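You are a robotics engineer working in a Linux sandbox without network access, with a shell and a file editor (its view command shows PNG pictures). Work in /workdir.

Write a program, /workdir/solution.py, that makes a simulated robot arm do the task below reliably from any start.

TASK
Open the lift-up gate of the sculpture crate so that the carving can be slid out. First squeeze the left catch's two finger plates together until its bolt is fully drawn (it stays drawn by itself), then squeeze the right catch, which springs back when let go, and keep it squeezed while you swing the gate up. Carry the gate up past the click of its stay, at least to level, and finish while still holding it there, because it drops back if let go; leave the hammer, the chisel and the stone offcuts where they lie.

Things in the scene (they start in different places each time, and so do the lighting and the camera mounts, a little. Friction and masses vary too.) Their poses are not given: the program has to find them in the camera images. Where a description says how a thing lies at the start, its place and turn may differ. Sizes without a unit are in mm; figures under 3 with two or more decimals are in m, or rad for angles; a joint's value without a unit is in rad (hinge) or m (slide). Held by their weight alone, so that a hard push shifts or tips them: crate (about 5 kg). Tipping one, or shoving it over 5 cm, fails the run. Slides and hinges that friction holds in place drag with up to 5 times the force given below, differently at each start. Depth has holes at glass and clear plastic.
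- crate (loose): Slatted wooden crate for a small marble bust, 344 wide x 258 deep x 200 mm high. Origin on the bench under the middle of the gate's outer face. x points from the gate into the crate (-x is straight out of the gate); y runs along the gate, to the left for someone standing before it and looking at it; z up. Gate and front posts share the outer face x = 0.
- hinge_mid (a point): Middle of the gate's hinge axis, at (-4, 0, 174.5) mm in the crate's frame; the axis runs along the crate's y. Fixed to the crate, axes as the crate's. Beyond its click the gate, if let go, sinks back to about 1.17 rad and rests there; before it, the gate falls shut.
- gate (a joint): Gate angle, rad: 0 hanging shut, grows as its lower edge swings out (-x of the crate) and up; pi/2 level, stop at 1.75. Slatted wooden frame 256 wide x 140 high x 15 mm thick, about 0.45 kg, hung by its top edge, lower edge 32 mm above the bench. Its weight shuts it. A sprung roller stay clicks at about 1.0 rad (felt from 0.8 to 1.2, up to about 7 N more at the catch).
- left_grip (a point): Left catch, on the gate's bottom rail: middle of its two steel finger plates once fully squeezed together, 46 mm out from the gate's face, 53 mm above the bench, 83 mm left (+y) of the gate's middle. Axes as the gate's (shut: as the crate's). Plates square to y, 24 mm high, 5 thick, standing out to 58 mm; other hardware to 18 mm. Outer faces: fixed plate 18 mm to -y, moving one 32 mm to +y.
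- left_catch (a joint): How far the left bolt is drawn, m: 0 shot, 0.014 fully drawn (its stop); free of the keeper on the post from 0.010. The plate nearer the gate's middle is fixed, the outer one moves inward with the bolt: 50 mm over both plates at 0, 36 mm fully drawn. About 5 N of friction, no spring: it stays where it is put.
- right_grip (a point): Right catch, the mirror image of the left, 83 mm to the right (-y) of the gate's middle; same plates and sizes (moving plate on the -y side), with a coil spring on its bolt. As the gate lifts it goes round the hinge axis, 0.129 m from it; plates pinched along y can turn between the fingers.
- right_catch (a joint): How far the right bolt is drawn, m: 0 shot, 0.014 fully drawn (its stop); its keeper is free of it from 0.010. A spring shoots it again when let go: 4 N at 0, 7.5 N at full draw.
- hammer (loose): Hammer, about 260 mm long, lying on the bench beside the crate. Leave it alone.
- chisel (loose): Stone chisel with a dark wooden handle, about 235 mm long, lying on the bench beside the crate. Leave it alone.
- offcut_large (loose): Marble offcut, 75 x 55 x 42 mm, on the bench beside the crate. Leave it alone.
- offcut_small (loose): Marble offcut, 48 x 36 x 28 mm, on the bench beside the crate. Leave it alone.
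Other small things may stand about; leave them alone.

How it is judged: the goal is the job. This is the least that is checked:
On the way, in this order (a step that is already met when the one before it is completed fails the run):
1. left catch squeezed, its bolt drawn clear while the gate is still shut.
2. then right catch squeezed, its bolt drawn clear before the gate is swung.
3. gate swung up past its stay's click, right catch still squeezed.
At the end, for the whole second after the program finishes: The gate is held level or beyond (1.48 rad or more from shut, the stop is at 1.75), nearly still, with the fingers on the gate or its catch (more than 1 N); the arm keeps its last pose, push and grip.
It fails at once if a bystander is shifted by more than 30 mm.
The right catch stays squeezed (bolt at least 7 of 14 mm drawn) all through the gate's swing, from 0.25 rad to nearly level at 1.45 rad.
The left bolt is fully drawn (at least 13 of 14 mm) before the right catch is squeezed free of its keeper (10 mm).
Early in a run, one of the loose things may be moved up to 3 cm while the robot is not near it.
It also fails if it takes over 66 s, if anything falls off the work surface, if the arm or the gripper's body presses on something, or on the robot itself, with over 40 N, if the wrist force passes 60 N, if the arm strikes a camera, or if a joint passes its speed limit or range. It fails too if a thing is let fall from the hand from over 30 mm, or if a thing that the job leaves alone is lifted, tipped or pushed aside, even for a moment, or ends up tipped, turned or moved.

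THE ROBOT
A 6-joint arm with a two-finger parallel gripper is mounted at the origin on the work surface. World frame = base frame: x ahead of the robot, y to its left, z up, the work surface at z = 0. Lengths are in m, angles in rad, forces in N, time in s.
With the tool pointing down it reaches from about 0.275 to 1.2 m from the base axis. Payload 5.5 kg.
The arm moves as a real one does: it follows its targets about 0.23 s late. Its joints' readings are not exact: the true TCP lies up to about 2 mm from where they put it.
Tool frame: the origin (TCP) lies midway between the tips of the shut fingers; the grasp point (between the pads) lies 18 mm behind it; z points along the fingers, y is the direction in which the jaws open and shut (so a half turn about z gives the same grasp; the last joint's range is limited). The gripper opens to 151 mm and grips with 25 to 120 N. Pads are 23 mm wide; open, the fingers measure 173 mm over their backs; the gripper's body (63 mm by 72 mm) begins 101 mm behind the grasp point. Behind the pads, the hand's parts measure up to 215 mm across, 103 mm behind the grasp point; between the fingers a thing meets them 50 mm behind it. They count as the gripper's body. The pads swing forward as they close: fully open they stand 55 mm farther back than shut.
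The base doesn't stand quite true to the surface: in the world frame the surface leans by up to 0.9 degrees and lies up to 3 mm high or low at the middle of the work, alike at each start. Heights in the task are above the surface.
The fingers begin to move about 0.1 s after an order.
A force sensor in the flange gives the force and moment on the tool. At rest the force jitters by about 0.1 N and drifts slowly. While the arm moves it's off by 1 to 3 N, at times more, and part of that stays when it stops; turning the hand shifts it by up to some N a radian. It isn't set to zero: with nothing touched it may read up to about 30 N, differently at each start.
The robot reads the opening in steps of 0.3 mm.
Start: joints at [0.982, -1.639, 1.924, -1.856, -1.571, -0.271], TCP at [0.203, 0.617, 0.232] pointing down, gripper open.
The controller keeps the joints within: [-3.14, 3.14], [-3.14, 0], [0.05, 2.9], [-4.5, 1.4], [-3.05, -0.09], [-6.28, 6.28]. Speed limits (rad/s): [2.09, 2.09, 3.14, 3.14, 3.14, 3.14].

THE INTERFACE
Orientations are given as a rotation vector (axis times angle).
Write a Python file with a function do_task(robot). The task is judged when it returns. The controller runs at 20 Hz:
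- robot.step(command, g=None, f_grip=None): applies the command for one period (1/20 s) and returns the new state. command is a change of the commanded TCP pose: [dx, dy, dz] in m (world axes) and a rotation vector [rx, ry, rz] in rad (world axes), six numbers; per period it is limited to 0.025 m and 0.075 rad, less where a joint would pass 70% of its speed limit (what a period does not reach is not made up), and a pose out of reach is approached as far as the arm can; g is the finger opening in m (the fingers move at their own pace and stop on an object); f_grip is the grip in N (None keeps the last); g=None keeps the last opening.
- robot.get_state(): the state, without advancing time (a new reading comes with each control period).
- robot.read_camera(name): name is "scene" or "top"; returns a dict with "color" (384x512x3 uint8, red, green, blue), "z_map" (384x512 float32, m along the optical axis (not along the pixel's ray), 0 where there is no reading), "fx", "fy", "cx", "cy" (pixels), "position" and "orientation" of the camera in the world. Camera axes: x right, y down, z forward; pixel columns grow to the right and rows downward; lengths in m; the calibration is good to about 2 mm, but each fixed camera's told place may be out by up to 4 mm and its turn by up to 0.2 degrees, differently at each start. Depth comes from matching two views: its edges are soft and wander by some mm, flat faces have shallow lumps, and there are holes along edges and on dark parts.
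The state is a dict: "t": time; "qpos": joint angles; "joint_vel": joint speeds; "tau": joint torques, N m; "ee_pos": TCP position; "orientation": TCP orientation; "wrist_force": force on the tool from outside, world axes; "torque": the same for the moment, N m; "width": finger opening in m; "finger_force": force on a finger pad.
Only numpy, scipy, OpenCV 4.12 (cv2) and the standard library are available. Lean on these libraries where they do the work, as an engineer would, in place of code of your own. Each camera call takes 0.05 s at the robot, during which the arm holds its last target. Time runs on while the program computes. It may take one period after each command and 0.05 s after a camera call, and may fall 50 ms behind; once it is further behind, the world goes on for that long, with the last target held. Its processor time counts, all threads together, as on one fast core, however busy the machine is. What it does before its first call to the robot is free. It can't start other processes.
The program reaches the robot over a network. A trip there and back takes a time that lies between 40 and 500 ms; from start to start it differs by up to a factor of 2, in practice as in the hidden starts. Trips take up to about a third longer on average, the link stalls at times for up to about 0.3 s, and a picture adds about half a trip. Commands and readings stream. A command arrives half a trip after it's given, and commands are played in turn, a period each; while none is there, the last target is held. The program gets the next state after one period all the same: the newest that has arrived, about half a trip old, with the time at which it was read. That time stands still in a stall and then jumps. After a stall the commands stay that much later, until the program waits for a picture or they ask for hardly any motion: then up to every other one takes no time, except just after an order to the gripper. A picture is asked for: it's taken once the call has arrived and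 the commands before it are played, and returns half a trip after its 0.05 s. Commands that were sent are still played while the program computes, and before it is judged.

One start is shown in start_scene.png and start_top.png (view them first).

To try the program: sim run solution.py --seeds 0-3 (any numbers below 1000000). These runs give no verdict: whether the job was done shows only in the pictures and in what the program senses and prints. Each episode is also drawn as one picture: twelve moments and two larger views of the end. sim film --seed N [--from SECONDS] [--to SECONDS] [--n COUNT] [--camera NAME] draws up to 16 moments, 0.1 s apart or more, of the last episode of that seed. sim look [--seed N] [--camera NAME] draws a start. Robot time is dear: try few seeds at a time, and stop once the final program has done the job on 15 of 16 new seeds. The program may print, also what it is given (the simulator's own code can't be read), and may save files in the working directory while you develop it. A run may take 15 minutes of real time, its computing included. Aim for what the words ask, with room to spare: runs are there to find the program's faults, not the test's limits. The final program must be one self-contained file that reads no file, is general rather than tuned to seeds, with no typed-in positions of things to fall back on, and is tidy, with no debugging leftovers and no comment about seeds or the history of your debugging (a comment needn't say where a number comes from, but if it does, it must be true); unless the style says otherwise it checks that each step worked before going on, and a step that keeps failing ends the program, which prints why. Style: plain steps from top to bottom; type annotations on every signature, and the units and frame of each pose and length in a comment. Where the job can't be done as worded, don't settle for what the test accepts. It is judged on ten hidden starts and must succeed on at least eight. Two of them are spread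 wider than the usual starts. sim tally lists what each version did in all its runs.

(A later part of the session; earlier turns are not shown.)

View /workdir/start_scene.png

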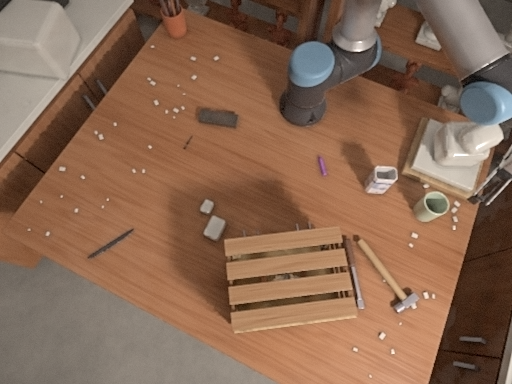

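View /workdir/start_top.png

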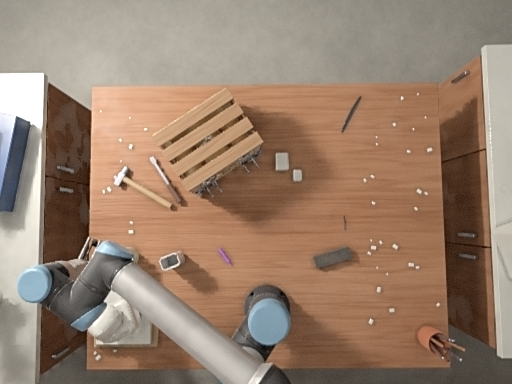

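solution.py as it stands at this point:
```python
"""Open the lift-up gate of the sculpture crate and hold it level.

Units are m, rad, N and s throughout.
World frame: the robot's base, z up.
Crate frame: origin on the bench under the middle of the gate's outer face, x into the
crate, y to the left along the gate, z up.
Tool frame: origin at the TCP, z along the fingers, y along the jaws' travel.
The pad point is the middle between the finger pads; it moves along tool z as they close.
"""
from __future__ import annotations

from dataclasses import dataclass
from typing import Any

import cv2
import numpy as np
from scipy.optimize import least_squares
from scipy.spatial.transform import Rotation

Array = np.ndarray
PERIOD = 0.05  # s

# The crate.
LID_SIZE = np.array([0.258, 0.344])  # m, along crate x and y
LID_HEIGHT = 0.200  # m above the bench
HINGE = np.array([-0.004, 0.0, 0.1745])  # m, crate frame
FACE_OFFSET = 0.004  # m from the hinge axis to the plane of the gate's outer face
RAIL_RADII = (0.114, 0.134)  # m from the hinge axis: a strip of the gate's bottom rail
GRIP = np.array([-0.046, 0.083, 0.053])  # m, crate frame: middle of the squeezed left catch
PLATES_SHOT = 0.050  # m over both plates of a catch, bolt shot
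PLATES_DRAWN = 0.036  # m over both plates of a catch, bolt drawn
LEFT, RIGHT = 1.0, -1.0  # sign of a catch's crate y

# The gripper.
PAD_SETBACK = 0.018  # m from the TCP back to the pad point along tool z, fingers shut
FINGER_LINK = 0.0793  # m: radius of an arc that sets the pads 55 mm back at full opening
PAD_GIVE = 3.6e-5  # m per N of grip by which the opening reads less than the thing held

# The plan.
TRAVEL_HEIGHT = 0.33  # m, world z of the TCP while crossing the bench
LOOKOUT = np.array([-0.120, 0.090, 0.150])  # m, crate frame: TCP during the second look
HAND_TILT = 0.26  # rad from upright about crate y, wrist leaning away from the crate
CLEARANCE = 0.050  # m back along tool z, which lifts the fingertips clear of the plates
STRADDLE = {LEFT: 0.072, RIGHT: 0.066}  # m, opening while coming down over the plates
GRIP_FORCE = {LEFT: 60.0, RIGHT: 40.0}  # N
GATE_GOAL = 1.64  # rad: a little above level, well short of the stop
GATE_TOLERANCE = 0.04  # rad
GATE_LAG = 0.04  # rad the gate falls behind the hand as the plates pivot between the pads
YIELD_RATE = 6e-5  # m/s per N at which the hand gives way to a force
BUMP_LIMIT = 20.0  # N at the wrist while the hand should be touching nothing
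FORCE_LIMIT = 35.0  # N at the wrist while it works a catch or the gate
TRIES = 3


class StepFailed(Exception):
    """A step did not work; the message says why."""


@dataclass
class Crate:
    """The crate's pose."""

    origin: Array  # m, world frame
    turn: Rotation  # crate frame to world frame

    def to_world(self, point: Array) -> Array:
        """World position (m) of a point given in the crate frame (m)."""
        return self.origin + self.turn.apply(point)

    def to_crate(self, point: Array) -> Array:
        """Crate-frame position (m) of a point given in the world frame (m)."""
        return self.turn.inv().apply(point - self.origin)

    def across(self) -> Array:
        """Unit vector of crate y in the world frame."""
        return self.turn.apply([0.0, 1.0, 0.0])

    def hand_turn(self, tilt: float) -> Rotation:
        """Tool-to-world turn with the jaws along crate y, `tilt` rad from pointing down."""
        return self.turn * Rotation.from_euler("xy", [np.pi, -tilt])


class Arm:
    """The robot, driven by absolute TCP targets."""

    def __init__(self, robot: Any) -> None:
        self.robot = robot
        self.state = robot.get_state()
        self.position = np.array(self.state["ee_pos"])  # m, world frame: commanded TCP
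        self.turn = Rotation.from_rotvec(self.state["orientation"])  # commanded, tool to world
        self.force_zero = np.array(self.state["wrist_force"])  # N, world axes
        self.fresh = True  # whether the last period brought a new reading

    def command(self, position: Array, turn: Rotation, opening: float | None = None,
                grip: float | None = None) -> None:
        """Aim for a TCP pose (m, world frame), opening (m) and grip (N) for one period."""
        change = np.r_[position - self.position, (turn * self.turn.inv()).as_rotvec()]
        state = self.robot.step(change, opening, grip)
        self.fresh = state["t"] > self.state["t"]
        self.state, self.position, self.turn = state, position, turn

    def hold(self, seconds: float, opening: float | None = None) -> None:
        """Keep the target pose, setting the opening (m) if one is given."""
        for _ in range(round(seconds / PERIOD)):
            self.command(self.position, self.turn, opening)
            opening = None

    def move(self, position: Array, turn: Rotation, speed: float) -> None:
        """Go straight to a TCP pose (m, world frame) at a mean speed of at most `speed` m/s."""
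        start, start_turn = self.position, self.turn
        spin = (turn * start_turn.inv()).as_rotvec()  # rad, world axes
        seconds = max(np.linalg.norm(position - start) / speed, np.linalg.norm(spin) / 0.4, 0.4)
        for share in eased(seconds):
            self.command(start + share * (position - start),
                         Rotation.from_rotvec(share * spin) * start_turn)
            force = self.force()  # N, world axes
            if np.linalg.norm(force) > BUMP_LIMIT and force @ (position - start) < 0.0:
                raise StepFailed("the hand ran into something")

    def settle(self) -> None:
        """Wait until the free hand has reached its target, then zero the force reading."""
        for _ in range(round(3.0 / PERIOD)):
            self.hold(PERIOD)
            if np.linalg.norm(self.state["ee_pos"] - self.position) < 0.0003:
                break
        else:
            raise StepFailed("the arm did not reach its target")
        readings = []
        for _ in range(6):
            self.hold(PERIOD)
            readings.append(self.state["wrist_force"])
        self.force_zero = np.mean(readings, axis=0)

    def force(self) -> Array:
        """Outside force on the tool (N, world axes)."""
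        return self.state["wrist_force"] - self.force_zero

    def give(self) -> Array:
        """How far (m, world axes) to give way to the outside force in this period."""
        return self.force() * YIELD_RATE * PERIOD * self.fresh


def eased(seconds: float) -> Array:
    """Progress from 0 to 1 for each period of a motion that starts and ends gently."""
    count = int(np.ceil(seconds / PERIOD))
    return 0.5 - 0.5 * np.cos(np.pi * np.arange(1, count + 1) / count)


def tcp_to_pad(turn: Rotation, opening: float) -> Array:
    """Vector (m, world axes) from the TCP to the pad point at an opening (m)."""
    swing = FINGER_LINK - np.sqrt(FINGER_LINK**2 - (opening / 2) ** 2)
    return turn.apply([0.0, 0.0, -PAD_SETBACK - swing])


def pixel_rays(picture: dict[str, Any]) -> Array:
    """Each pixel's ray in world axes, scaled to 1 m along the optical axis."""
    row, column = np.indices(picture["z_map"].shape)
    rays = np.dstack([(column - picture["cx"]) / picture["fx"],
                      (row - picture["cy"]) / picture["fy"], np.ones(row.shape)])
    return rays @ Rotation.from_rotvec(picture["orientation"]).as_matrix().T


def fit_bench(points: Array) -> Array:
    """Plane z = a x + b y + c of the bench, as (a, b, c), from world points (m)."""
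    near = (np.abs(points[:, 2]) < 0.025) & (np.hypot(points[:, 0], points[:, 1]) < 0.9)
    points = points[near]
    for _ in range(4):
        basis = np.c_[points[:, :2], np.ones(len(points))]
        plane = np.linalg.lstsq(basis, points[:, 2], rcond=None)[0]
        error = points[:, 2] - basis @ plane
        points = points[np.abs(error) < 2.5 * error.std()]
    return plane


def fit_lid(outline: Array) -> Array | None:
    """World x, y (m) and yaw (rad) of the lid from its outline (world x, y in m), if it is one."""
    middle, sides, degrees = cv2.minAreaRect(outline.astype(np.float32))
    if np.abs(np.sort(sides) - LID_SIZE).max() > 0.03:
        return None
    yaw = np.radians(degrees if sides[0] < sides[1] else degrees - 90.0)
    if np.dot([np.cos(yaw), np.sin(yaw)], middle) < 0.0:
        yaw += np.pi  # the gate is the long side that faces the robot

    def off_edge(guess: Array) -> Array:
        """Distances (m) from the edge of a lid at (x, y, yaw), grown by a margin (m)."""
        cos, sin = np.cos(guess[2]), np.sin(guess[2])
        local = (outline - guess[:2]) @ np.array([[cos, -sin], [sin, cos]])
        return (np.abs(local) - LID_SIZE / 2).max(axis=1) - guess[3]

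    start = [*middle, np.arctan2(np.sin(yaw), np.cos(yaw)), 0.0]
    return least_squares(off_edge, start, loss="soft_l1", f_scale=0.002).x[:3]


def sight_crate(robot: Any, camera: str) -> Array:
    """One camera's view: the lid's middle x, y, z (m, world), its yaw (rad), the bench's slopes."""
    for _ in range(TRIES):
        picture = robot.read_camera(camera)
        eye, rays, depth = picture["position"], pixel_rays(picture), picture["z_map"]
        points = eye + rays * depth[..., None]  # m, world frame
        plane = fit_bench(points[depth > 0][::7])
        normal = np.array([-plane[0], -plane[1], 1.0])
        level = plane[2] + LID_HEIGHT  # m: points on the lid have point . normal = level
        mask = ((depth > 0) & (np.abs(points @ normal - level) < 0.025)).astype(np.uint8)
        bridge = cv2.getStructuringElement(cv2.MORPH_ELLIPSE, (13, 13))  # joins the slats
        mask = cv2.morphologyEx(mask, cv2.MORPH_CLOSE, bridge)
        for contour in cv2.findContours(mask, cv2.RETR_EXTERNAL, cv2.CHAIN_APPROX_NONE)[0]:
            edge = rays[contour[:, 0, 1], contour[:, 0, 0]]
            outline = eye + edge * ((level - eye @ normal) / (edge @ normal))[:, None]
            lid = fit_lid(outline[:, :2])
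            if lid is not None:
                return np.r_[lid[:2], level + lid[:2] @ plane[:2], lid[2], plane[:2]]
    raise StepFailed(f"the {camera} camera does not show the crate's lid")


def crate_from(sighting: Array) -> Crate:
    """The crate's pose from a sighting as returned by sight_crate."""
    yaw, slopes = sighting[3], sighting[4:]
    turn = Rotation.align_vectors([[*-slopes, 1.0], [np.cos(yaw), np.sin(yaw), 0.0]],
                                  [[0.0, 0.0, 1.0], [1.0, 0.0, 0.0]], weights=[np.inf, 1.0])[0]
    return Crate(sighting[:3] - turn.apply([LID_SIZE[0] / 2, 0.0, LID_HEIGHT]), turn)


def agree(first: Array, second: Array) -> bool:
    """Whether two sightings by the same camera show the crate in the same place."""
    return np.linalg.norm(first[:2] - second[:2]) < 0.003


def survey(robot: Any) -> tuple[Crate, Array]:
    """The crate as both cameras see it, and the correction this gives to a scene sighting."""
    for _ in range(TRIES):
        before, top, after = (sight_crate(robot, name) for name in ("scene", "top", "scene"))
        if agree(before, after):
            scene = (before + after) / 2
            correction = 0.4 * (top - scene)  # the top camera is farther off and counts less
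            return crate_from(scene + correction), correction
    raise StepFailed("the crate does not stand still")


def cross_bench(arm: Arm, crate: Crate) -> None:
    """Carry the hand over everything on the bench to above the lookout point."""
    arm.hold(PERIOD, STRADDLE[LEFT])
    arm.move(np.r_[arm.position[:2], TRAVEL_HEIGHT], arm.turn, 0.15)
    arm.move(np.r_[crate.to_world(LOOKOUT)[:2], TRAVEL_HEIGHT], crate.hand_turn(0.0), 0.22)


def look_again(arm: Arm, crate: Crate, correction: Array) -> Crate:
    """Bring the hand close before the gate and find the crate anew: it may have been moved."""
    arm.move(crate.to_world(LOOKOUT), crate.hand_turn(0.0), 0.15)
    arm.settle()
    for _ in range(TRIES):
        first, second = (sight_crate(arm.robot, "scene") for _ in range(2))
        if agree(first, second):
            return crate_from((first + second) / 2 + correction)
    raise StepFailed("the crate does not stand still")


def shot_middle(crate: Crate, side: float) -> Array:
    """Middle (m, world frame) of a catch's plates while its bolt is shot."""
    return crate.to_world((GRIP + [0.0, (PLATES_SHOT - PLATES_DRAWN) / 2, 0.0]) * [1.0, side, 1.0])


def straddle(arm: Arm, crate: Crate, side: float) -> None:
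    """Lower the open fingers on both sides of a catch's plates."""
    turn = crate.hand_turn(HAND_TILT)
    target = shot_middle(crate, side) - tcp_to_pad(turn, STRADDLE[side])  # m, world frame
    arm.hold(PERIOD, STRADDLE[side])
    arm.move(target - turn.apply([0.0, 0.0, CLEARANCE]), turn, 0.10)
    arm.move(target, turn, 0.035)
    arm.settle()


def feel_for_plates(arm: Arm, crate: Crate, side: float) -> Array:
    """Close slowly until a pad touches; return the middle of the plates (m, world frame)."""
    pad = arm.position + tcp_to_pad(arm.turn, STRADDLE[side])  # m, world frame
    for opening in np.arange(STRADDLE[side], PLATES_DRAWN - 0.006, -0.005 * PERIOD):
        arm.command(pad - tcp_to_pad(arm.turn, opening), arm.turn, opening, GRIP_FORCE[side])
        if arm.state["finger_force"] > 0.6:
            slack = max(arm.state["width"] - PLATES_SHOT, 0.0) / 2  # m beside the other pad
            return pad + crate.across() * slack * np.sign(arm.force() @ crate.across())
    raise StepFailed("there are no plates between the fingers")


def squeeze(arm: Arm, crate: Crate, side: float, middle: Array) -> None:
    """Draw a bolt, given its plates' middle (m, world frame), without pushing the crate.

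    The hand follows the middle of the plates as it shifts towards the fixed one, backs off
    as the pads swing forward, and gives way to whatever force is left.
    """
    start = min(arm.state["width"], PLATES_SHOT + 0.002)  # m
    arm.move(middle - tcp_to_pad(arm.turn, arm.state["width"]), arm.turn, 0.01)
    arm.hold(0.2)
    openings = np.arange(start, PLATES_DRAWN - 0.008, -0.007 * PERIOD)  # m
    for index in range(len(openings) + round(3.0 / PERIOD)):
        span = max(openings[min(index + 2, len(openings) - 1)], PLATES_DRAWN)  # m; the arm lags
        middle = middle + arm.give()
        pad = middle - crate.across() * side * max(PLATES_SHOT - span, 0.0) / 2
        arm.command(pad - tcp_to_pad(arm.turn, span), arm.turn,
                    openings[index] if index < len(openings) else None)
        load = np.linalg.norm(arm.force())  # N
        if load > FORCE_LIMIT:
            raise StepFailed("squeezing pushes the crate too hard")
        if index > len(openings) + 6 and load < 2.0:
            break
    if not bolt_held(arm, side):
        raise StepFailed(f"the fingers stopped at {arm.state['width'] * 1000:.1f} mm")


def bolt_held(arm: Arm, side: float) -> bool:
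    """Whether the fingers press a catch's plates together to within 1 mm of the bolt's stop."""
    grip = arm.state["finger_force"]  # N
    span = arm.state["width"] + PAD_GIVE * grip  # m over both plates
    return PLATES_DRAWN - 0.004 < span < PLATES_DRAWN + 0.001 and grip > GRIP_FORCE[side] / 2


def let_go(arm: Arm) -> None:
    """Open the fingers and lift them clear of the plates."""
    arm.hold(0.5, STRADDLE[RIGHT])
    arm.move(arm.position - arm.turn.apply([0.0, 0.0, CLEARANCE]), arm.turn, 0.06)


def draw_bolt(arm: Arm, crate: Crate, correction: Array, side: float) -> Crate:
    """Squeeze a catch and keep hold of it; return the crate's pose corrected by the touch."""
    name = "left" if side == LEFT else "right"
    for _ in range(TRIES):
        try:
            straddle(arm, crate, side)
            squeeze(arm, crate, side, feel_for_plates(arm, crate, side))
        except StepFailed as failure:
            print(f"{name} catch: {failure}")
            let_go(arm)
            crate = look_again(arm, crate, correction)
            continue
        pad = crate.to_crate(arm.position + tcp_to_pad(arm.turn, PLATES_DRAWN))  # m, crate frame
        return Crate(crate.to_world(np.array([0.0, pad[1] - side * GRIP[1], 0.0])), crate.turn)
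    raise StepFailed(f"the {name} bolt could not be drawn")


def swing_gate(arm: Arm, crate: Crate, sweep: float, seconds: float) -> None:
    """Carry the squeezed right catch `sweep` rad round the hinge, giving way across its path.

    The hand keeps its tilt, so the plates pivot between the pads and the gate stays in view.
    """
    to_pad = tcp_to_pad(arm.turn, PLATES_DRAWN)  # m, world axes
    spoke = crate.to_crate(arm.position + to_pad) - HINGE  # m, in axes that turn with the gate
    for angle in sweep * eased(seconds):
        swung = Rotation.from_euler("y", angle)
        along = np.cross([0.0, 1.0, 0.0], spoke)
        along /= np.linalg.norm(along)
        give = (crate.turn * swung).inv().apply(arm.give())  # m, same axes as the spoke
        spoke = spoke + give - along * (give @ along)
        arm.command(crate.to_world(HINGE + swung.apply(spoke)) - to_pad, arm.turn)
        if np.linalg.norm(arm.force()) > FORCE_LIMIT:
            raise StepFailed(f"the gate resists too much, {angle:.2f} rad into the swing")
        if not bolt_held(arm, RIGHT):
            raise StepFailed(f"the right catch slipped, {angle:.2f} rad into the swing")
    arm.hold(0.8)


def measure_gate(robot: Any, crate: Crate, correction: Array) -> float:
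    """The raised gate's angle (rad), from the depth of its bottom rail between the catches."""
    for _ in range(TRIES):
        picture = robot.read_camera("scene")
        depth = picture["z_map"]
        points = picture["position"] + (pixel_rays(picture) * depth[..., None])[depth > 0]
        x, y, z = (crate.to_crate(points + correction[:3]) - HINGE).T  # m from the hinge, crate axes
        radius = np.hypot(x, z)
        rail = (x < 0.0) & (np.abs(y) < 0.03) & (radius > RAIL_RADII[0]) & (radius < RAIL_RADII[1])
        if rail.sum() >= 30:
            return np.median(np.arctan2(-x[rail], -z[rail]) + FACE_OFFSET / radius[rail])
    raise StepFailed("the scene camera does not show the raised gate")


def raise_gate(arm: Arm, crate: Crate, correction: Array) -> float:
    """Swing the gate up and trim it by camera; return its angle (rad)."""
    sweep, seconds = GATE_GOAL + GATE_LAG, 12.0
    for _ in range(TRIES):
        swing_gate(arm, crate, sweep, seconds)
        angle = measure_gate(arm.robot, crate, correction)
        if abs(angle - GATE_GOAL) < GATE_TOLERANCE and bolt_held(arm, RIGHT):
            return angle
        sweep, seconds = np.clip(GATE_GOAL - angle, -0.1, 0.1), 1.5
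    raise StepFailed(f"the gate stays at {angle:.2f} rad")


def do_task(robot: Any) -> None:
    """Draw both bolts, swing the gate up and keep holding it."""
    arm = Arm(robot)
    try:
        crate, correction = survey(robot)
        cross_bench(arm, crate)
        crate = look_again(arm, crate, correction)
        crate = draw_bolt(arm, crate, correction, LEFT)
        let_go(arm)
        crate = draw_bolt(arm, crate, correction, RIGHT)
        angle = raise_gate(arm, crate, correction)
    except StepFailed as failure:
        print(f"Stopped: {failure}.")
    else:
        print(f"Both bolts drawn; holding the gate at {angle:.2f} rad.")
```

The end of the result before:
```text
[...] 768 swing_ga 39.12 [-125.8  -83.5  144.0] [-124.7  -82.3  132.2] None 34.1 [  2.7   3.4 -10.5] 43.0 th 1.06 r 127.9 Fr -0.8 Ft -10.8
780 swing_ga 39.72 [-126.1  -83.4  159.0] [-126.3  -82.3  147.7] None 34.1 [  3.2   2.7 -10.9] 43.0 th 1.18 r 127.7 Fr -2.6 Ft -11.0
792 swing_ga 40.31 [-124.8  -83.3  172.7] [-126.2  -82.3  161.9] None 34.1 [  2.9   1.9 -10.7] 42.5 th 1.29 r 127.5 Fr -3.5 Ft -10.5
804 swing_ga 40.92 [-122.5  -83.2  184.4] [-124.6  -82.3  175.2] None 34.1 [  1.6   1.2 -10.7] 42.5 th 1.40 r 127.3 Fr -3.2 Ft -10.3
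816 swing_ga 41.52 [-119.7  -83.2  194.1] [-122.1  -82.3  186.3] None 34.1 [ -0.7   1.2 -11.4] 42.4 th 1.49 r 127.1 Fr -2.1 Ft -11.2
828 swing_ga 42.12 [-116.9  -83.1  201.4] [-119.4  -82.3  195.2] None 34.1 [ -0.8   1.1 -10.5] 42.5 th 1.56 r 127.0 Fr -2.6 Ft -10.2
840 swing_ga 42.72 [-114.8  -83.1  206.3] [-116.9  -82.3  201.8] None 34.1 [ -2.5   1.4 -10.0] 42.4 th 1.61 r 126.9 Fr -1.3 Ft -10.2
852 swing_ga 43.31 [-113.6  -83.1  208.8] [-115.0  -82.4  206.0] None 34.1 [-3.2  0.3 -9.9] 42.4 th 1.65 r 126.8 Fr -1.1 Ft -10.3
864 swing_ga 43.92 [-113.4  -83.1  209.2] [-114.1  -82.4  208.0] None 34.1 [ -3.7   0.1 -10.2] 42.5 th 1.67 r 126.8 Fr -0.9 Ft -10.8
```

```bash
cd /workdir; python3 - <<'E'
s=open('solution.py').read()
def rep(a,b):
    global s
    assert s.count(a)==1,a
    s=s.replace(a,b)
rep('''            return crate_from((first + second) / 2 + correction)
''','''            found = crate_from((first + second) / 2 + correction)
            shift = np.linalg.norm(found.origin - crate.origin)  # m
            if shift > 0.005:
                print(f"The crate has moved by {shift * 1000:.0f} mm; following it.")
            return found
''')
rep('''        x, y, z = (crate.to_crate(points + correction[:3]) - HINGE).T  # m from the hinge, crate axes
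''','''        points = crate.to_crate(points + correction[:3])  # m, from world to crate frame
        x, y, z = (points - HINGE).T
''')
rep("  # m; the arm lags\n","  # m\n")
rep('''        span = max(openings[min''','''        # The arm answers about two periods later than the fingers, so its target leads theirs.
        span = max(openings[min''')
rep('''        pad = middle - crate.across() * side * max(PLATES_SHOT - span, 0.0) / 2
''','''        pad = middle - crate.across() * side * max(PLATES_SHOT - span, 0.0) / 2  # m, world frame
''')
rep('''        start, start_turn = self.position, self.turn
''','''        start, start_turn = self.position, self.turn  # m, world frame; tool to world
''')
rep('''            lid = fit_lid(outline[:, :2])
''','''            lid = fit_lid(outline[:, :2])  # the outline is in m, world frame
''')
rep("GRIP_FORCE = {","GRIP_FORCE = {")
open('solution.py','w').write(s)
E
awk 'length>100' solution.py; cat solution.py; sim run solution.py --seeds 100-105
```

```text
"""Open the lift-up gate of the sculpture crate and hold it level.

Units are m, rad, N and s throughout.
World frame: the robot's base, z up.
Crate frame: origin on the bench under the middle of the gate's outer face, x into the
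crate, y to the left along the gate, z up.
Tool frame: origin at the TCP, z along the fingers, y along the jaws' travel.
The pad point is the middle between the finger pads; it moves along tool z as they close.
"""
from __future__ import annotations

from dataclasses import dataclass
from typing import Any

import cv2
import numpy as np
from scipy.optimize import least_squares
from scipy.spatial.transform import Rotation

Array = np.ndarray
PERIOD = 0.05  # s

# The crate.
LID_SIZE = np.array([0.258, 0.344])  # m, along crate x and y
LID_HEIGHT = 0.200  # m above the bench
HINGE = np.array([-0.004, 0.0, 0.1745])  # m, crate frame
FACE_OFFSET = 0.004  # m from the hinge axis to the plane of the gate's outer face
RAIL_RADII = (0.114, 0.134)  # m from the hinge axis: a strip of the gate's bottom rail
GRIP = np.array([-0.046, 0.083, 0.053])  # m, crate frame: middle of the squeezed left catch
PLATES_SHOT = 0.050  # m over both plates of a catch, bolt shot
PLATES_DRAWN = 0.036  # m over both plates of a catch, bolt drawn
LEFT, RIGHT = 1.0, -1.0  # sign of a catch's crate y

# The gripper.
PAD_SETBACK = 0.018  # m from the TCP back to the pad point along tool z, fingers shut
FINGER_LINK = 0.0793  # m: radius of an arc that sets the pads 55 mm back at full opening
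PAD_GIVE = 3.6e-5  # m per N of grip by which the opening reads less than the thing held

# The plan.
TRAVEL_HEIGHT = 0.33  # m, world z of the TCP while crossing the bench
LOOKOUT = np.array([-0.120, 0.090, 0.150])  # m, crate frame: TCP during the second look
HAND_TILT = 0.26  # rad from upright about crate y, wrist leaning away from the crate
CLEARANCE = 0.050  # m back along tool z, which lifts the fingertips clear of the plates
STRADDLE = {LEFT: 0.072, RIGHT: 0.066}  # m, opening while coming down over the plates
GRIP_FORCE = {LEFT: 60.0, RIGHT: 40.0}  # N
GATE_GOAL = 1.64  # rad: a little above level, well short of the stop
GATE_TOLERANCE = 0.04  # rad
GATE_LAG = 0.04  # rad the gate falls behind the hand as the plates pivot between the pads
YIELD_RATE = 6e-5  # m/s per N at which the hand gives way to a force
BUMP_LIMIT = 20.0  # N at the wrist while the hand should be touching nothing
FORCE_LIMIT = 35.0  # N at the wrist while it works a catch or the gate
TRIES = 3


class StepFailed(Exception):
    """A step did not work; the message says why."""


@dataclass
class Crate:
    """The crate's pose."""

    origin: Array  # m, world frame
    turn: Rotation  # crate frame to world frame

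    def to_world(self, point: Array) -> Array:
        """World position (m) of a point given in the crate frame (m)."""
        return self.origin + self.turn.apply(point)

    def to_crate(self, point: Array) -> Array:
        """Crate-frame position (m) of a point given in the world frame (m)."""
        return self.turn.inv().apply(point - self.origin)

    def across(self) -> Array:
        """Unit vector of crate y in the world frame."""
        return self.turn.apply([0.0, 1.0, 0.0])

    def hand_turn(self, tilt: float) -> Rotation:
        """Tool-to-world turn with the jaws along crate y, `tilt` rad from pointing down."""
        return self.turn * Rotation.from_euler("xy", [np.pi, -tilt])


class Arm:
    """The robot, driven by absolute TCP targets."""

    def __init__(self, robot: Any) -> None:
        self.robot = robot
        self.state = robot.get_state()
        self.position = np.array(self.state["ee_pos"])  # m, world frame: commanded TCP
        self.turn = Rotation.from_rotvec(self.state["orientation"])  # commanded, tool to world
        self.force_zero = np.array(self.state["wrist_force"])  # N, world axes
        self.fresh = True  # whether the last period brought a new reading

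    def command(self, position: Array, turn: Rotation, opening: float | None = None,
                grip: float | None = None) -> None:
        """Aim for a TCP pose (m, world frame), opening (m) and grip (N) for one period."""
        change = np.r_[position - self.position, (turn * self.turn.inv()).as_rotvec()]
        state = self.robot.step(change, opening, grip)
        self.fresh = state["t"] > self.state["t"]
        self.state, self.position, self.turn = state, position, turn

    def hold(self, seconds: float, opening: float | None = None) -> None:
        """Keep the target pose, setting the opening (m) if one is given."""
        for _ in range(round(seconds / PERIOD)):
            self.command(self.position, self.turn, opening)
            opening = None

    def move(self, position: Array, turn: Rotation, speed: float) -> None:
        """Go straight to a TCP pose (m, world frame) at a mean speed of at most `speed` m/s."""
        start, start_turn = self.position, self.turn  # m, world frame; tool to world
        spin = (turn * start_turn.inv()).as_rotvec()  # rad, world axes
        seconds = max(np.linalg.norm(position - start) / speed, np.linalg.norm(spin) / 0.4, 0.4)
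        for share in eased(seconds):
            self.command(start + share * (position - start),
                         Rotation.from_rotvec(share * spin) * start_turn)
            force = self.force()  # N, world axes
            if np.linalg.norm(force) > BUMP_LIMIT and force @ (position - start) < 0.0:
                raise StepFailed("the hand ran into something")

    def settle(self) -> None:
        """Wait until the free hand has reached its target, then zero the force reading."""
        for _ in range(round(3.0 / PERIOD)):
            self.hold(PERIOD)
            if np.linalg.norm(self.state["ee_pos"] - self.position) < 0.0003:
                break
        else:
            raise StepFailed("the arm did not reach its target")
        readings = []
        for _ in range(6):
            self.hold(PERIOD)
            readings.append(self.state["wrist_force"])
        self.force_zero = np.mean(readings, axis=0)

    def force(self) -> Array:
        """Outside force on the tool (N, world axes)."""
        return self.state["wrist_force"] - self.force_zero

    def give(self) -> Array:
        """How far (m, world axes) to give way to the outside force in this period."""
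        return self.force() * YIELD_RATE * PERIOD * self.fresh


def eased(seconds: float) -> Array:
    """Progress from 0 to 1 for each period of a motion that starts and ends gently."""
    count = int(np.ceil(seconds / PERIOD))
    return 0.5 - 0.5 * np.cos(np.pi * np.arange(1, count + 1) / count)


def tcp_to_pad(turn: Rotation, opening: float) -> Array:
    """Vector (m, world axes) from the TCP to the pad point at an opening (m)."""
    swing = FINGER_LINK - np.sqrt(FINGER_LINK**2 - (opening / 2) ** 2)
    return turn.apply([0.0, 0.0, -PAD_SETBACK - swing])


def pixel_rays(picture: dict[str, Any]) -> Array:
    """Each pixel's ray in world axes, scaled to 1 m along the optical axis."""
    row, column = np.indices(picture["z_map"].shape)
    rays = np.dstack([(column - picture["cx"]) / picture["fx"],
                      (row - picture["cy"]) / picture["fy"], np.ones(row.shape)])
    return rays @ Rotation.from_rotvec(picture["orientation"]).as_matrix().T


def fit_bench(points: Array) -> Array:
    """Plane z = a x + b y + c of the bench, as (a, b, c), from world points (m)."""
    near = (np.abs(points[:, 2]) < 0.025) & (np.hypot(points[:, 0], points[:, 1]) < 0.9)
    points = points[near]
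    for _ in range(4):
        basis = np.c_[points[:, :2], np.ones(len(points))]
        plane = np.linalg.lstsq(basis, points[:, 2], rcond=None)[0]
        error = points[:, 2] - basis @ plane
        points = points[np.abs(error) < 2.5 * error.std()]
    return plane


def fit_lid(outline: Array) -> Array | None:
    """World x, y (m) and yaw (rad) of the lid from its outline (world x, y in m), if it is one."""
    middle, sides, degrees = cv2.minAreaRect(outline.astype(np.float32))
    if np.abs(np.sort(sides) - LID_SIZE).max() > 0.03:
        return None
    yaw = np.radians(degrees if sides[0] < sides[1] else degrees - 90.0)
    if np.dot([np.cos(yaw), np.sin(yaw)], middle) < 0.0:
        yaw += np.pi  # the gate is the long side that faces the robot

    def off_edge(guess: Array) -> Array:
        """Distances (m) from the edge of a lid at (x, y, yaw), grown by a margin (m)."""
        cos, sin = np.cos(guess[2]), np.sin(guess[2])
        local = (outline - guess[:2]) @ np.array([[cos, -sin], [sin, cos]])
        return (np.abs(local) - LID_SIZE / 2).max(axis=1) - guess[3]

    start = [*middle, np.arctan2(np.sin(yaw), np.cos(yaw)), 0.0]
    return least_squares(off_edge, start, loss="soft_l1", f_scale=0.002).x[:3]


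def sight_crate(robot: Any, camera: str) -> Array:
    """One camera's view: the lid's middle x, y, z (m, world), its yaw (rad), the bench's slopes."""
    for _ in range(TRIES):
        picture = robot.read_camera(camera)
        eye, rays, depth = picture["position"], pixel_rays(picture), picture["z_map"]
        points = eye + rays * depth[..., None]  # m, world frame
        plane = fit_bench(points[depth > 0][::7])
        normal = np.array([-plane[0], -plane[1], 1.0])
        level = plane[2] + LID_HEIGHT  # m: points on the lid have point . normal = level
        mask = ((depth > 0) & (np.abs(points @ normal - level) < 0.025)).astype(np.uint8)
        bridge = cv2.getStructuringElement(cv2.MORPH_ELLIPSE, (13, 13))  # joins the slats
        mask = cv2.morphologyEx(mask, cv2.MORPH_CLOSE, bridge)
        for contour in cv2.findContours(mask, cv2.RETR_EXTERNAL, cv2.CHAIN_APPROX_NONE)[0]:
            edge = rays[contour[:, 0, 1], contour[:, 0, 0]]
            outline = eye + edge * ((level - eye @ normal) / (edge @ normal))[:, None]
            lid = fit_lid(outline[:, :2])  # the outline is in m, world frame
            if lid is not None:
                return np.r_[lid[:2], level + lid[:2] @ plane[:2], lid[2], plane[:2]]
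    raise StepFailed(f"the {camera} camera does not show the crate's lid")


def crate_from(sighting: Array) -> Crate:
    """The crate's pose from a sighting as returned by sight_crate."""
    yaw, slopes = sighting[3], sighting[4:]
    turn = Rotation.align_vectors([[*-slopes, 1.0], [np.cos(yaw), np.sin(yaw), 0.0]],
                                  [[0.0, 0.0, 1.0], [1.0, 0.0, 0.0]], weights=[np.inf, 1.0])[0]
    return Crate(sighting[:3] - turn.apply([LID_SIZE[0] / 2, 0.0, LID_HEIGHT]), turn)


def agree(first: Array, second: Array) -> bool:
    """Whether two sightings by the same camera show the crate in the same place."""
    return np.linalg.norm(first[:2] - second[:2]) < 0.003


def survey(robot: Any) -> tuple[Crate, Array]:
    """The crate as both cameras see it, and the correction this gives to a scene sighting."""
    for _ in range(TRIES):
        before, top, after = (sight_crate(robot, name) for name in ("scene", "top", "scene"))
        if agree(before, after):
            scene = (before + after) / 2
            correction = 0.4 * (top - scene)  # the top camera is farther off and counts less
            return crate_from(scene + correction), correction
    raise StepFailed("the crate does not stand still")


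def cross_bench(arm: Arm, crate: Crate) -> None:
    """Carry the hand over everything on the bench to above the lookout point."""
    arm.hold(PERIOD, STRADDLE[LEFT])
    arm.move(np.r_[arm.position[:2], TRAVEL_HEIGHT], arm.turn, 0.15)
    arm.move(np.r_[crate.to_world(LOOKOUT)[:2], TRAVEL_HEIGHT], crate.hand_turn(0.0), 0.22)


def look_again(arm: Arm, crate: Crate, correction: Array) -> Crate:
    """Bring the hand close before the gate and find the crate anew: it may have been moved."""
    arm.move(crate.to_world(LOOKOUT), crate.hand_turn(0.0), 0.15)
    arm.settle()
    for _ in range(TRIES):
        first, second = (sight_crate(arm.robot, "scene") for _ in range(2))
        if agree(first, second):
            found = crate_from((first + second) / 2 + correction)
            shift = np.linalg.norm(found.origin - crate.origin)  # m
            if shift > 0.005:
                print(f"The crate has moved by {shift * 1000:.0f} mm; following it.")
            return found
    raise StepFailed("the crate does not stand still")


def shot_middle(crate: Crate, side: float) -> Array:
    """Middle (m, world frame) of a catch's plates while its bolt is shot."""
    return crate.to_world((GRIP + [0.0, (PLATES_SHOT - PLATES_DRAWN) / 2, 0.0]) * [1.0, side, 1.0])


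def straddle(arm: Arm, crate: Crate, side: float) -> None:
    """Lower the open fingers on both sides of a catch's plates."""
    turn = crate.hand_turn(HAND_TILT)
    target = shot_middle(crate, side) - tcp_to_pad(turn, STRADDLE[side])  # m, world frame
    arm.hold(PERIOD, STRADDLE[side])
    arm.move(target - turn.apply([0.0, 0.0, CLEARANCE]), turn, 0.10)
    arm.move(target, turn, 0.035)
    arm.settle()


def feel_for_plates(arm: Arm, crate: Crate, side: float) -> Array:
    """Close slowly until a pad touches; return the middle of the plates (m, world frame)."""
    pad = arm.position + tcp_to_pad(arm.turn, STRADDLE[side])  # m, world frame
    for opening in np.arange(STRADDLE[side], PLATES_DRAWN - 0.006, -0.005 * PERIOD):
        arm.command(pad - tcp_to_pad(arm.turn, opening), arm.turn, opening, GRIP_FORCE[side])
        if arm.state["finger_force"] > 0.6:
            slack = max(arm.state["width"] - PLATES_SHOT, 0.0) / 2  # m beside the other pad
            return pad + crate.across() * slack * np.sign(arm.force() @ crate.across())
    raise StepFailed("there are no plates between the fingers")


def squeeze(arm: Arm, crate: Crate, side: float, middle: Array) -> None:
    """Draw a bolt, given its plates' middle (m, world frame), without pushing the crate.

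    The hand follows the middle of the plates as it shifts towards the fixed one, backs off
    as the pads swing forward, and gives way to whatever force is left.
    """
    start = min(arm.state["width"], PLATES_SHOT + 0.002)  # m
    arm.move(middle - tcp_to_pad(arm.turn, arm.state["width"]), arm.turn, 0.01)
    arm.hold(0.2)
    openings = np.arange(start, PLATES_DRAWN - 0.008, -0.007 * PERIOD)  # m
    for index in range(len(openings) + round(3.0 / PERIOD)):
        # The arm answers about two periods later than the fingers, so its target leads theirs.
        span = max(openings[min(index + 2, len(openings) - 1)], PLATES_DRAWN)  # m
        middle = middle + arm.give()
        pad = middle - crate.across() * side * max(PLATES_SHOT - span, 0.0) / 2  # m, world frame
        arm.command(pad - tcp_to_pad(arm.turn, span), arm.turn,
                    openings[index] if index < len(openings) else None)
        load = np.linalg.norm(arm.force())  # N
        if load > FORCE_LIMIT:
            raise StepFailed("squeezing pushes the crate too hard")
        if index > len(openings) + 6 and load < 2.0:
            break
    if not bolt_held(arm, side):
        raise StepFailed(f"the fingers stopped at {arm.state['width'] * 1000:.1f} mm")


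def bolt_held(arm: Arm, side: float) -> bool:
    """Whether the fingers press a catch's plates together to within 1 mm of the bolt's stop."""
    grip = arm.state["finger_force"]  # N
    span = arm.state["width"] + PAD_GIVE * grip  # m over both plates
    return PLATES_DRAWN - 0.004 < span < PLATES_DRAWN + 0.001 and grip > GRIP_FORCE[side] / 2


def let_go(arm: Arm) -> None:
    """Open the fingers and lift them clear of the plates."""
    arm.hold(0.5, STRADDLE[RIGHT])
    arm.move(arm.position - arm.turn.apply([0.0, 0.0, CLEARANCE]), arm.turn, 0.06)


def draw_bolt(arm: Arm, crate: Crate, correction: Array, side: float) -> Crate:
    """Squeeze a catch and keep hold of it; return the crate's pose corrected by the touch."""
    name = "left" if side == LEFT else "right"
    for _ in range(TRIES):
        try:
            straddle(arm, crate, side)
            squeeze(arm, crate, side, feel_for_plates(arm, crate, side))
        except StepFailed as failure:
            print(f"{name} catch: {failure}")
            let_go(arm)
            crate = look_again(arm, crate, correction)
            continue
        pad = crate.to_crate(arm.position + tcp_to_pad(arm.turn, PLATES_DRAWN))  # m, crate frame
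        return Crate(crate.to_world(np.array([0.0, pad[1] - side * GRIP[1], 0.0])), crate.turn)
    raise StepFailed(f"the {name} bolt could not be drawn")


def swing_gate(arm: Arm, crate: Crate, sweep: float, seconds: float) -> None:
    """Carry the squeezed right catch `sweep` rad round the hinge, giving way across its path.

    The hand keeps its tilt, so the plates pivot between the pads and the gate stays in view.
    """
    to_pad = tcp_to_pad(arm.turn, PLATES_DRAWN)  # m, world axes
    spoke = crate.to_crate(arm.position + to_pad) - HINGE  # m, in axes that turn with the gate
    for angle in sweep * eased(seconds):
        swung = Rotation.from_euler("y", angle)
        along = np.cross([0.0, 1.0, 0.0], spoke)
        along /= np.linalg.norm(along)
        give = (crate.turn * swung).inv().apply(arm.give())  # m, same axes as the spoke
        spoke = spoke + give - along * (give @ along)
        arm.command(crate.to_world(HINGE + swung.apply(spoke)) - to_pad, arm.turn)
        if np.linalg.norm(arm.force()) > FORCE_LIMIT:
            raise StepFailed(f"the gate resists too much, {angle:.2f} rad into the swing")
        if not bolt_held(arm, RIGHT):
            raise StepFailed(f"the right catch slipped, {angle:.2f} rad into the swing")
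    arm.hold(0.8)


def measure_gate(robot: Any, crate: Crate, correction: Array) -> float:
    """The raised gate's angle (rad), from the depth of its bottom rail between the catches."""
    for _ in range(TRIES):
        picture = robot.read_camera("scene")
        depth = picture["z_map"]
        points = picture["position"] + (pixel_rays(picture) * depth[..., None])[depth > 0]
        points = crate.to_crate(points + correction[:3])  # m, from world to crate frame
        x, y, z = (points - HINGE).T
        radius = np.hypot(x, z)
        rail = (x < 0.0) & (np.abs(y) < 0.03) & (radius > RAIL_RADII[0]) & (radius < RAIL_RADII[1])
        if rail.sum() >= 30:
            return np.median(np.arctan2(-x[rail], -z[rail]) + FACE_OFFSET / radius[rail])
    raise StepFailed("the scene camera does not show the raised gate")


def raise_gate(arm: Arm, crate: Crate, correction: Array) -> float:
    """Swing the gate up and trim it by camera; return its angle (rad)."""
    sweep, seconds = GATE_GOAL + GATE_LAG, 12.0
    for _ in range(TRIES):
        swing_gate(arm, crate, sweep, seconds)
        angle = measure_gate(arm.robot, crate, correction)
        if abs(angle - GATE_GOAL) < GATE_TOLERANCE and bolt_held(arm, RIGHT):
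            return angle
        sweep, seconds = np.clip(GATE_GOAL - angle, -0.1, 0.1), 1.5
    raise StepFailed(f"the gate stays at {angle:.2f} rad")


def do_task(robot: Any) -> None:
    """Draw both bolts, swing the gate up and keep holding it."""
    arm = Arm(robot)
    try:
        crate, correction = survey(robot)
        cross_bench(arm, crate)
        crate = look_again(arm, crate, correction)
        crate = draw_bolt(arm, crate, correction, LEFT)
        let_go(arm)
        crate = draw_bolt(arm, crate, correction, RIGHT)
        angle = raise_gate(arm, crate, correction)
    except StepFailed as failure:
        print(f"Stopped: {failure}.")
    else:
        print(f"Both bolts drawn; holding the gate at {angle:.2f} rad.")
seed 100: ran (47.02 s)
  peaks (forces smoothed over 0.04 s; joint_speed as a share of its limit): {'wrist_N': 16.28, 'joint_speed': 0.25}
  printed:
    Both bolts drawn; holding the gate at 1.62 rad.
seed 101: ran (45.82 s)
  peaks (forces smoothed over 0.04 s; joint_speed as a share of its limit): {'wrist_N': 15.37, 'joint_speed': 0.36}
  printed:
    Both bolts drawn; holding the gate at 1.67 rad.
seed 102: ran (44.86 s)
  peaks (forces smoothed over 0.04 s; joint_speed as a share of its limit): {'wrist_N': 16.9, 'joint_speed': 0.39}
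  printed:
    Both bolts drawn; holding the gate at 1.66 rad.
seed 103: ran (45.68 s)
  peaks (forces smoothed over 0.04 s; joint_speed as a share of its limit): {'wrist_N': 17.18, 'joint_speed': 0.45}
  printed:
    Both bolts drawn; holding the gate at 1.66 rad.
seed 104: ran (45.28 s)
  peaks (forces smoothed over 0.04 s; joint_speed as a share of its limit): {'wrist_N': 16.72, 'joint_speed': 0.36}
  printed:
    Both bolts drawn; holding the gate at 1.63 rad.
seed 105: ran (45.77 s)
  peaks (forces smoothed over 0.04 s; joint_speed as a share of its limit): {'wrist_N': 17.81, 'joint_speed': 0.34}
  printed:
    Both bolts drawn; holding the gate at 1.66 rad.
seed 100 drawn, picture: /workdir/pics/film_18_100.png
seed 101 drawn, picture: /workdir/pics/film_18_101.png
seed 102 drawn, picture: /workdir/pics/film_18_102.png
seed 103 drawn, picture: /workdir/pics/film_18_103.png
seed 104 drawn, picture: /workdir/pics/film_18_104.png
seed 105 drawn, picture: /workdir/pics/film_18_105.png
6 run
```

```bash
cd /workdir; sim run solution.py --seeds 106-110
```

View /workdir/pics/film_18_103.png

```text
seed 106: ran (46.61 s)
  peaks (forces smoothed over 0.04 s; joint_speed as a share of its limit): {'wrist_N': 17.28, 'joint_speed': 0.34}
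  printed:
    Both bolts drawn; holding the gate at 1.64 rad.
seed 107: ran (44.97 s)
  peaks (forces smoothed over 0.04 s; joint_speed as a share of its limit): {'wrist_N': 16.25, 'joint_speed': 0.41}
  printed:
    Both bolts drawn; holding the gate at 1.64 rad.
seed 108: ran (44.54 s)
  peaks (forces smoothed over 0.04 s; joint_speed as a share of its limit): {'wrist_N': 16.45, 'joint_speed': 0.37}
  printed:
    Both bolts drawn; holding the gate at 1.62 rad.
seed 109: ran (45.12 s)
  peaks (forces smoothed over 0.04 s; joint_speed as a share of its limit): {'wrist_N': 16.24, 'joint_speed': 0.34}
  printed:
    Both bolts drawn; holding the gate at 1.63 rad.
seed 110: ran (44.6 s)
  peaks (forces smoothed over 0.04 s; joint_speed as a share of its limit): {'wrist_N': 16.21, 'joint_speed': 0.36}
  printed:
    Both bolts drawn; holding the gate at 1.61 rad.
seed 106 drawn, picture: /workdir/pics/film_23_106.png
seed 107 drawn, picture: /workdir/pics/film_23_107.png
seed 108 drawn, picture: /workdir/pics/film_23_108.png
seed 109 drawn, picture: /workdir/pics/film_23_109.png
seed 110 drawn, picture: /workdir/pics/film_23_110.png
5 run
```

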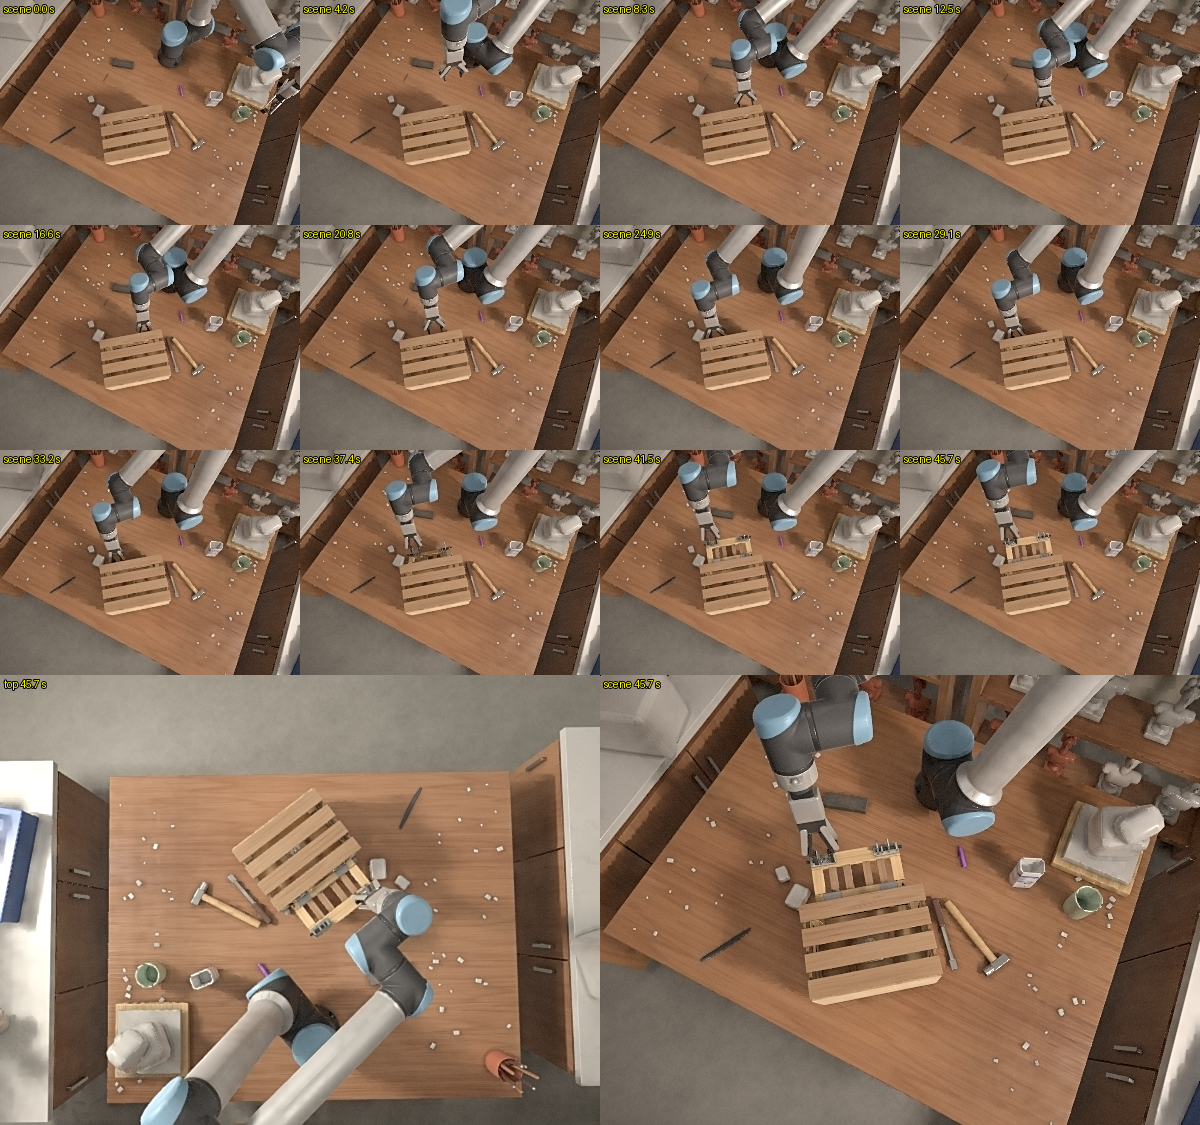

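```bash
cd /workdir; sim run solution.py --seeds 111-115; python3 - <<'E'
import cv2,glob,numpy as np
t=[]
for s in range(100,116):
    im=cv2.imread(glob.glob(f'pics/film_*_{s}.png')[0])
    a=im[0:225,0:300];b=im[450:675,900:1200]
    x=np.hstack([b,cv2.absdiff(a,b)*2])[:, :]
    x=cv2.resize(np.hstack([x[50:,40:290],x[50:,340:590]]),None,fx=1.3,fy=1.3);cv2.putText(x,str(s),(3,220),0,.6,(0,255,255),2);t.append(x)
t+=[t[0]*0]*2
cv2.imwrite('v.png',np.vstack([np.hstack(t[i:i+3]) for i in range(0,18,3)]))
E
sim tally
```

View /workdir/v.png

```text
seed 111: ran (45.71 s)
  peaks (forces smoothed over 0.04 s; joint_speed as a share of its limit): {'wrist_N': 17.66, 'joint_speed': 0.38}
  printed:
    Both bolts drawn; holding the gate at 1.62 rad.
seed 112: ran (45.96 s)
  peaks (forces smoothed over 0.04 s; joint_speed as a share of its limit): {'wrist_N': 19.75, 'joint_speed': 0.25}
  printed:
    Both bolts drawn; holding the gate at 1.66 rad.
seed 113: ran (44.57 s)
  peaks (forces smoothed over 0.04 s; joint_speed as a share of its limit): {'wrist_N': 17.34, 'joint_speed': 0.38}
  printed:
    Both bolts drawn; holding the gate at 1.65 rad.
seed 114: ran (45.46 s)
  peaks (forces smoothed over 0.04 s; joint_speed as a share of its limit): {'wrist_N': 16.95, 'joint_speed': 0.46}
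  printed:
    Both bolts drawn; holding the gate at 1.66 rad.
seed 115: ran (46.13 s)
  peaks (forces smoothed over 0.04 s; joint_speed as a share of its limit): {'wrist_N': 17.33, 'joint_speed': 0.39}
  printed:
    Both bolts drawn; holding the gate at 1.67 rad.
seed 111 drawn, picture: /workdir/pics/film_28_111.png
seed 112 drawn, picture: /workdir/pics/film_28_112.png
seed 113 drawn, picture: /workdir/pics/film_28_113.png
seed 114 drawn, picture: /workdir/pics/film_28_114.png
seed 115 drawn, picture: /workdir/pics/film_28_115.png
5 run
version 1, cap.py: 4 runs, on seeds 0-3; peak wrist force 0 N, highest fall 0 mm, largest shift of a thing to be left alone 0 mm
version 2, e1.py: 1 runs, on seeds 3; peak wrist force 29 N, highest fall 0 mm, largest shift of a thing to be left alone 0 mm
version 3, dev.py: 1 runs, on seeds 3; peak wrist force 17 N, highest fall 0 mm, largest shift of a thing to be left alone 0 mm
version 4, dev.py: 2 runs, on seeds 3-4; peak wrist force 17 N, highest fall 0 mm, largest shift of a thing to be left alone 0 mm
version 5, dev.py: 4 runs, on seeds 10-13; peak wrist force 21 N, highest fall 0 mm, largest shift of a thing to be left alone 0 mm
version 6, solution.py as it stands: 16 runs, on seeds 100-115; peak wrist force 20 N, highest fall 0 mm, largest shift of a thing to be left alone 0 mm
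```

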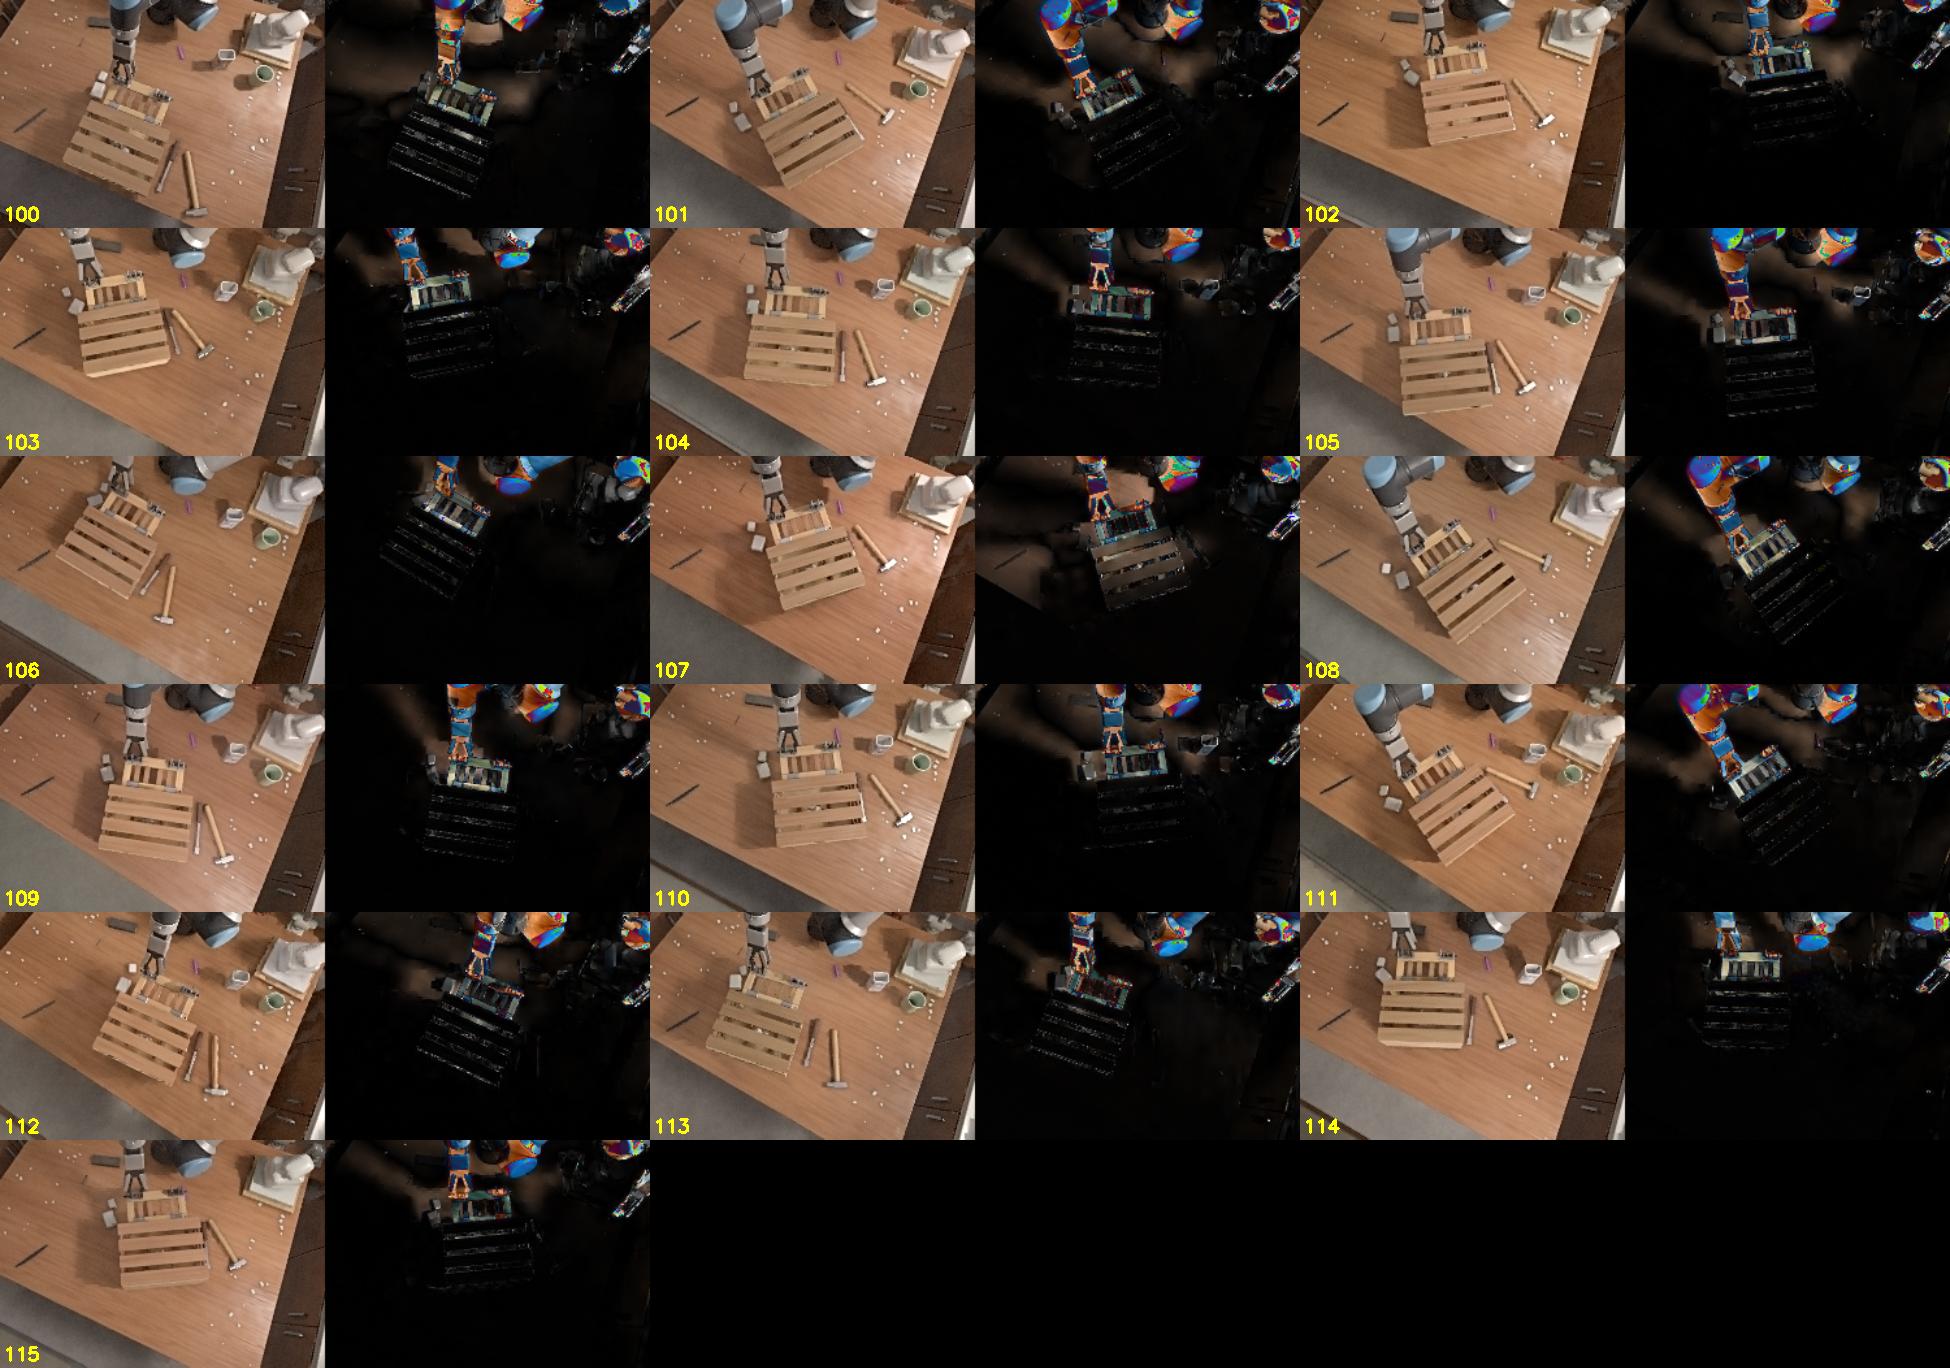

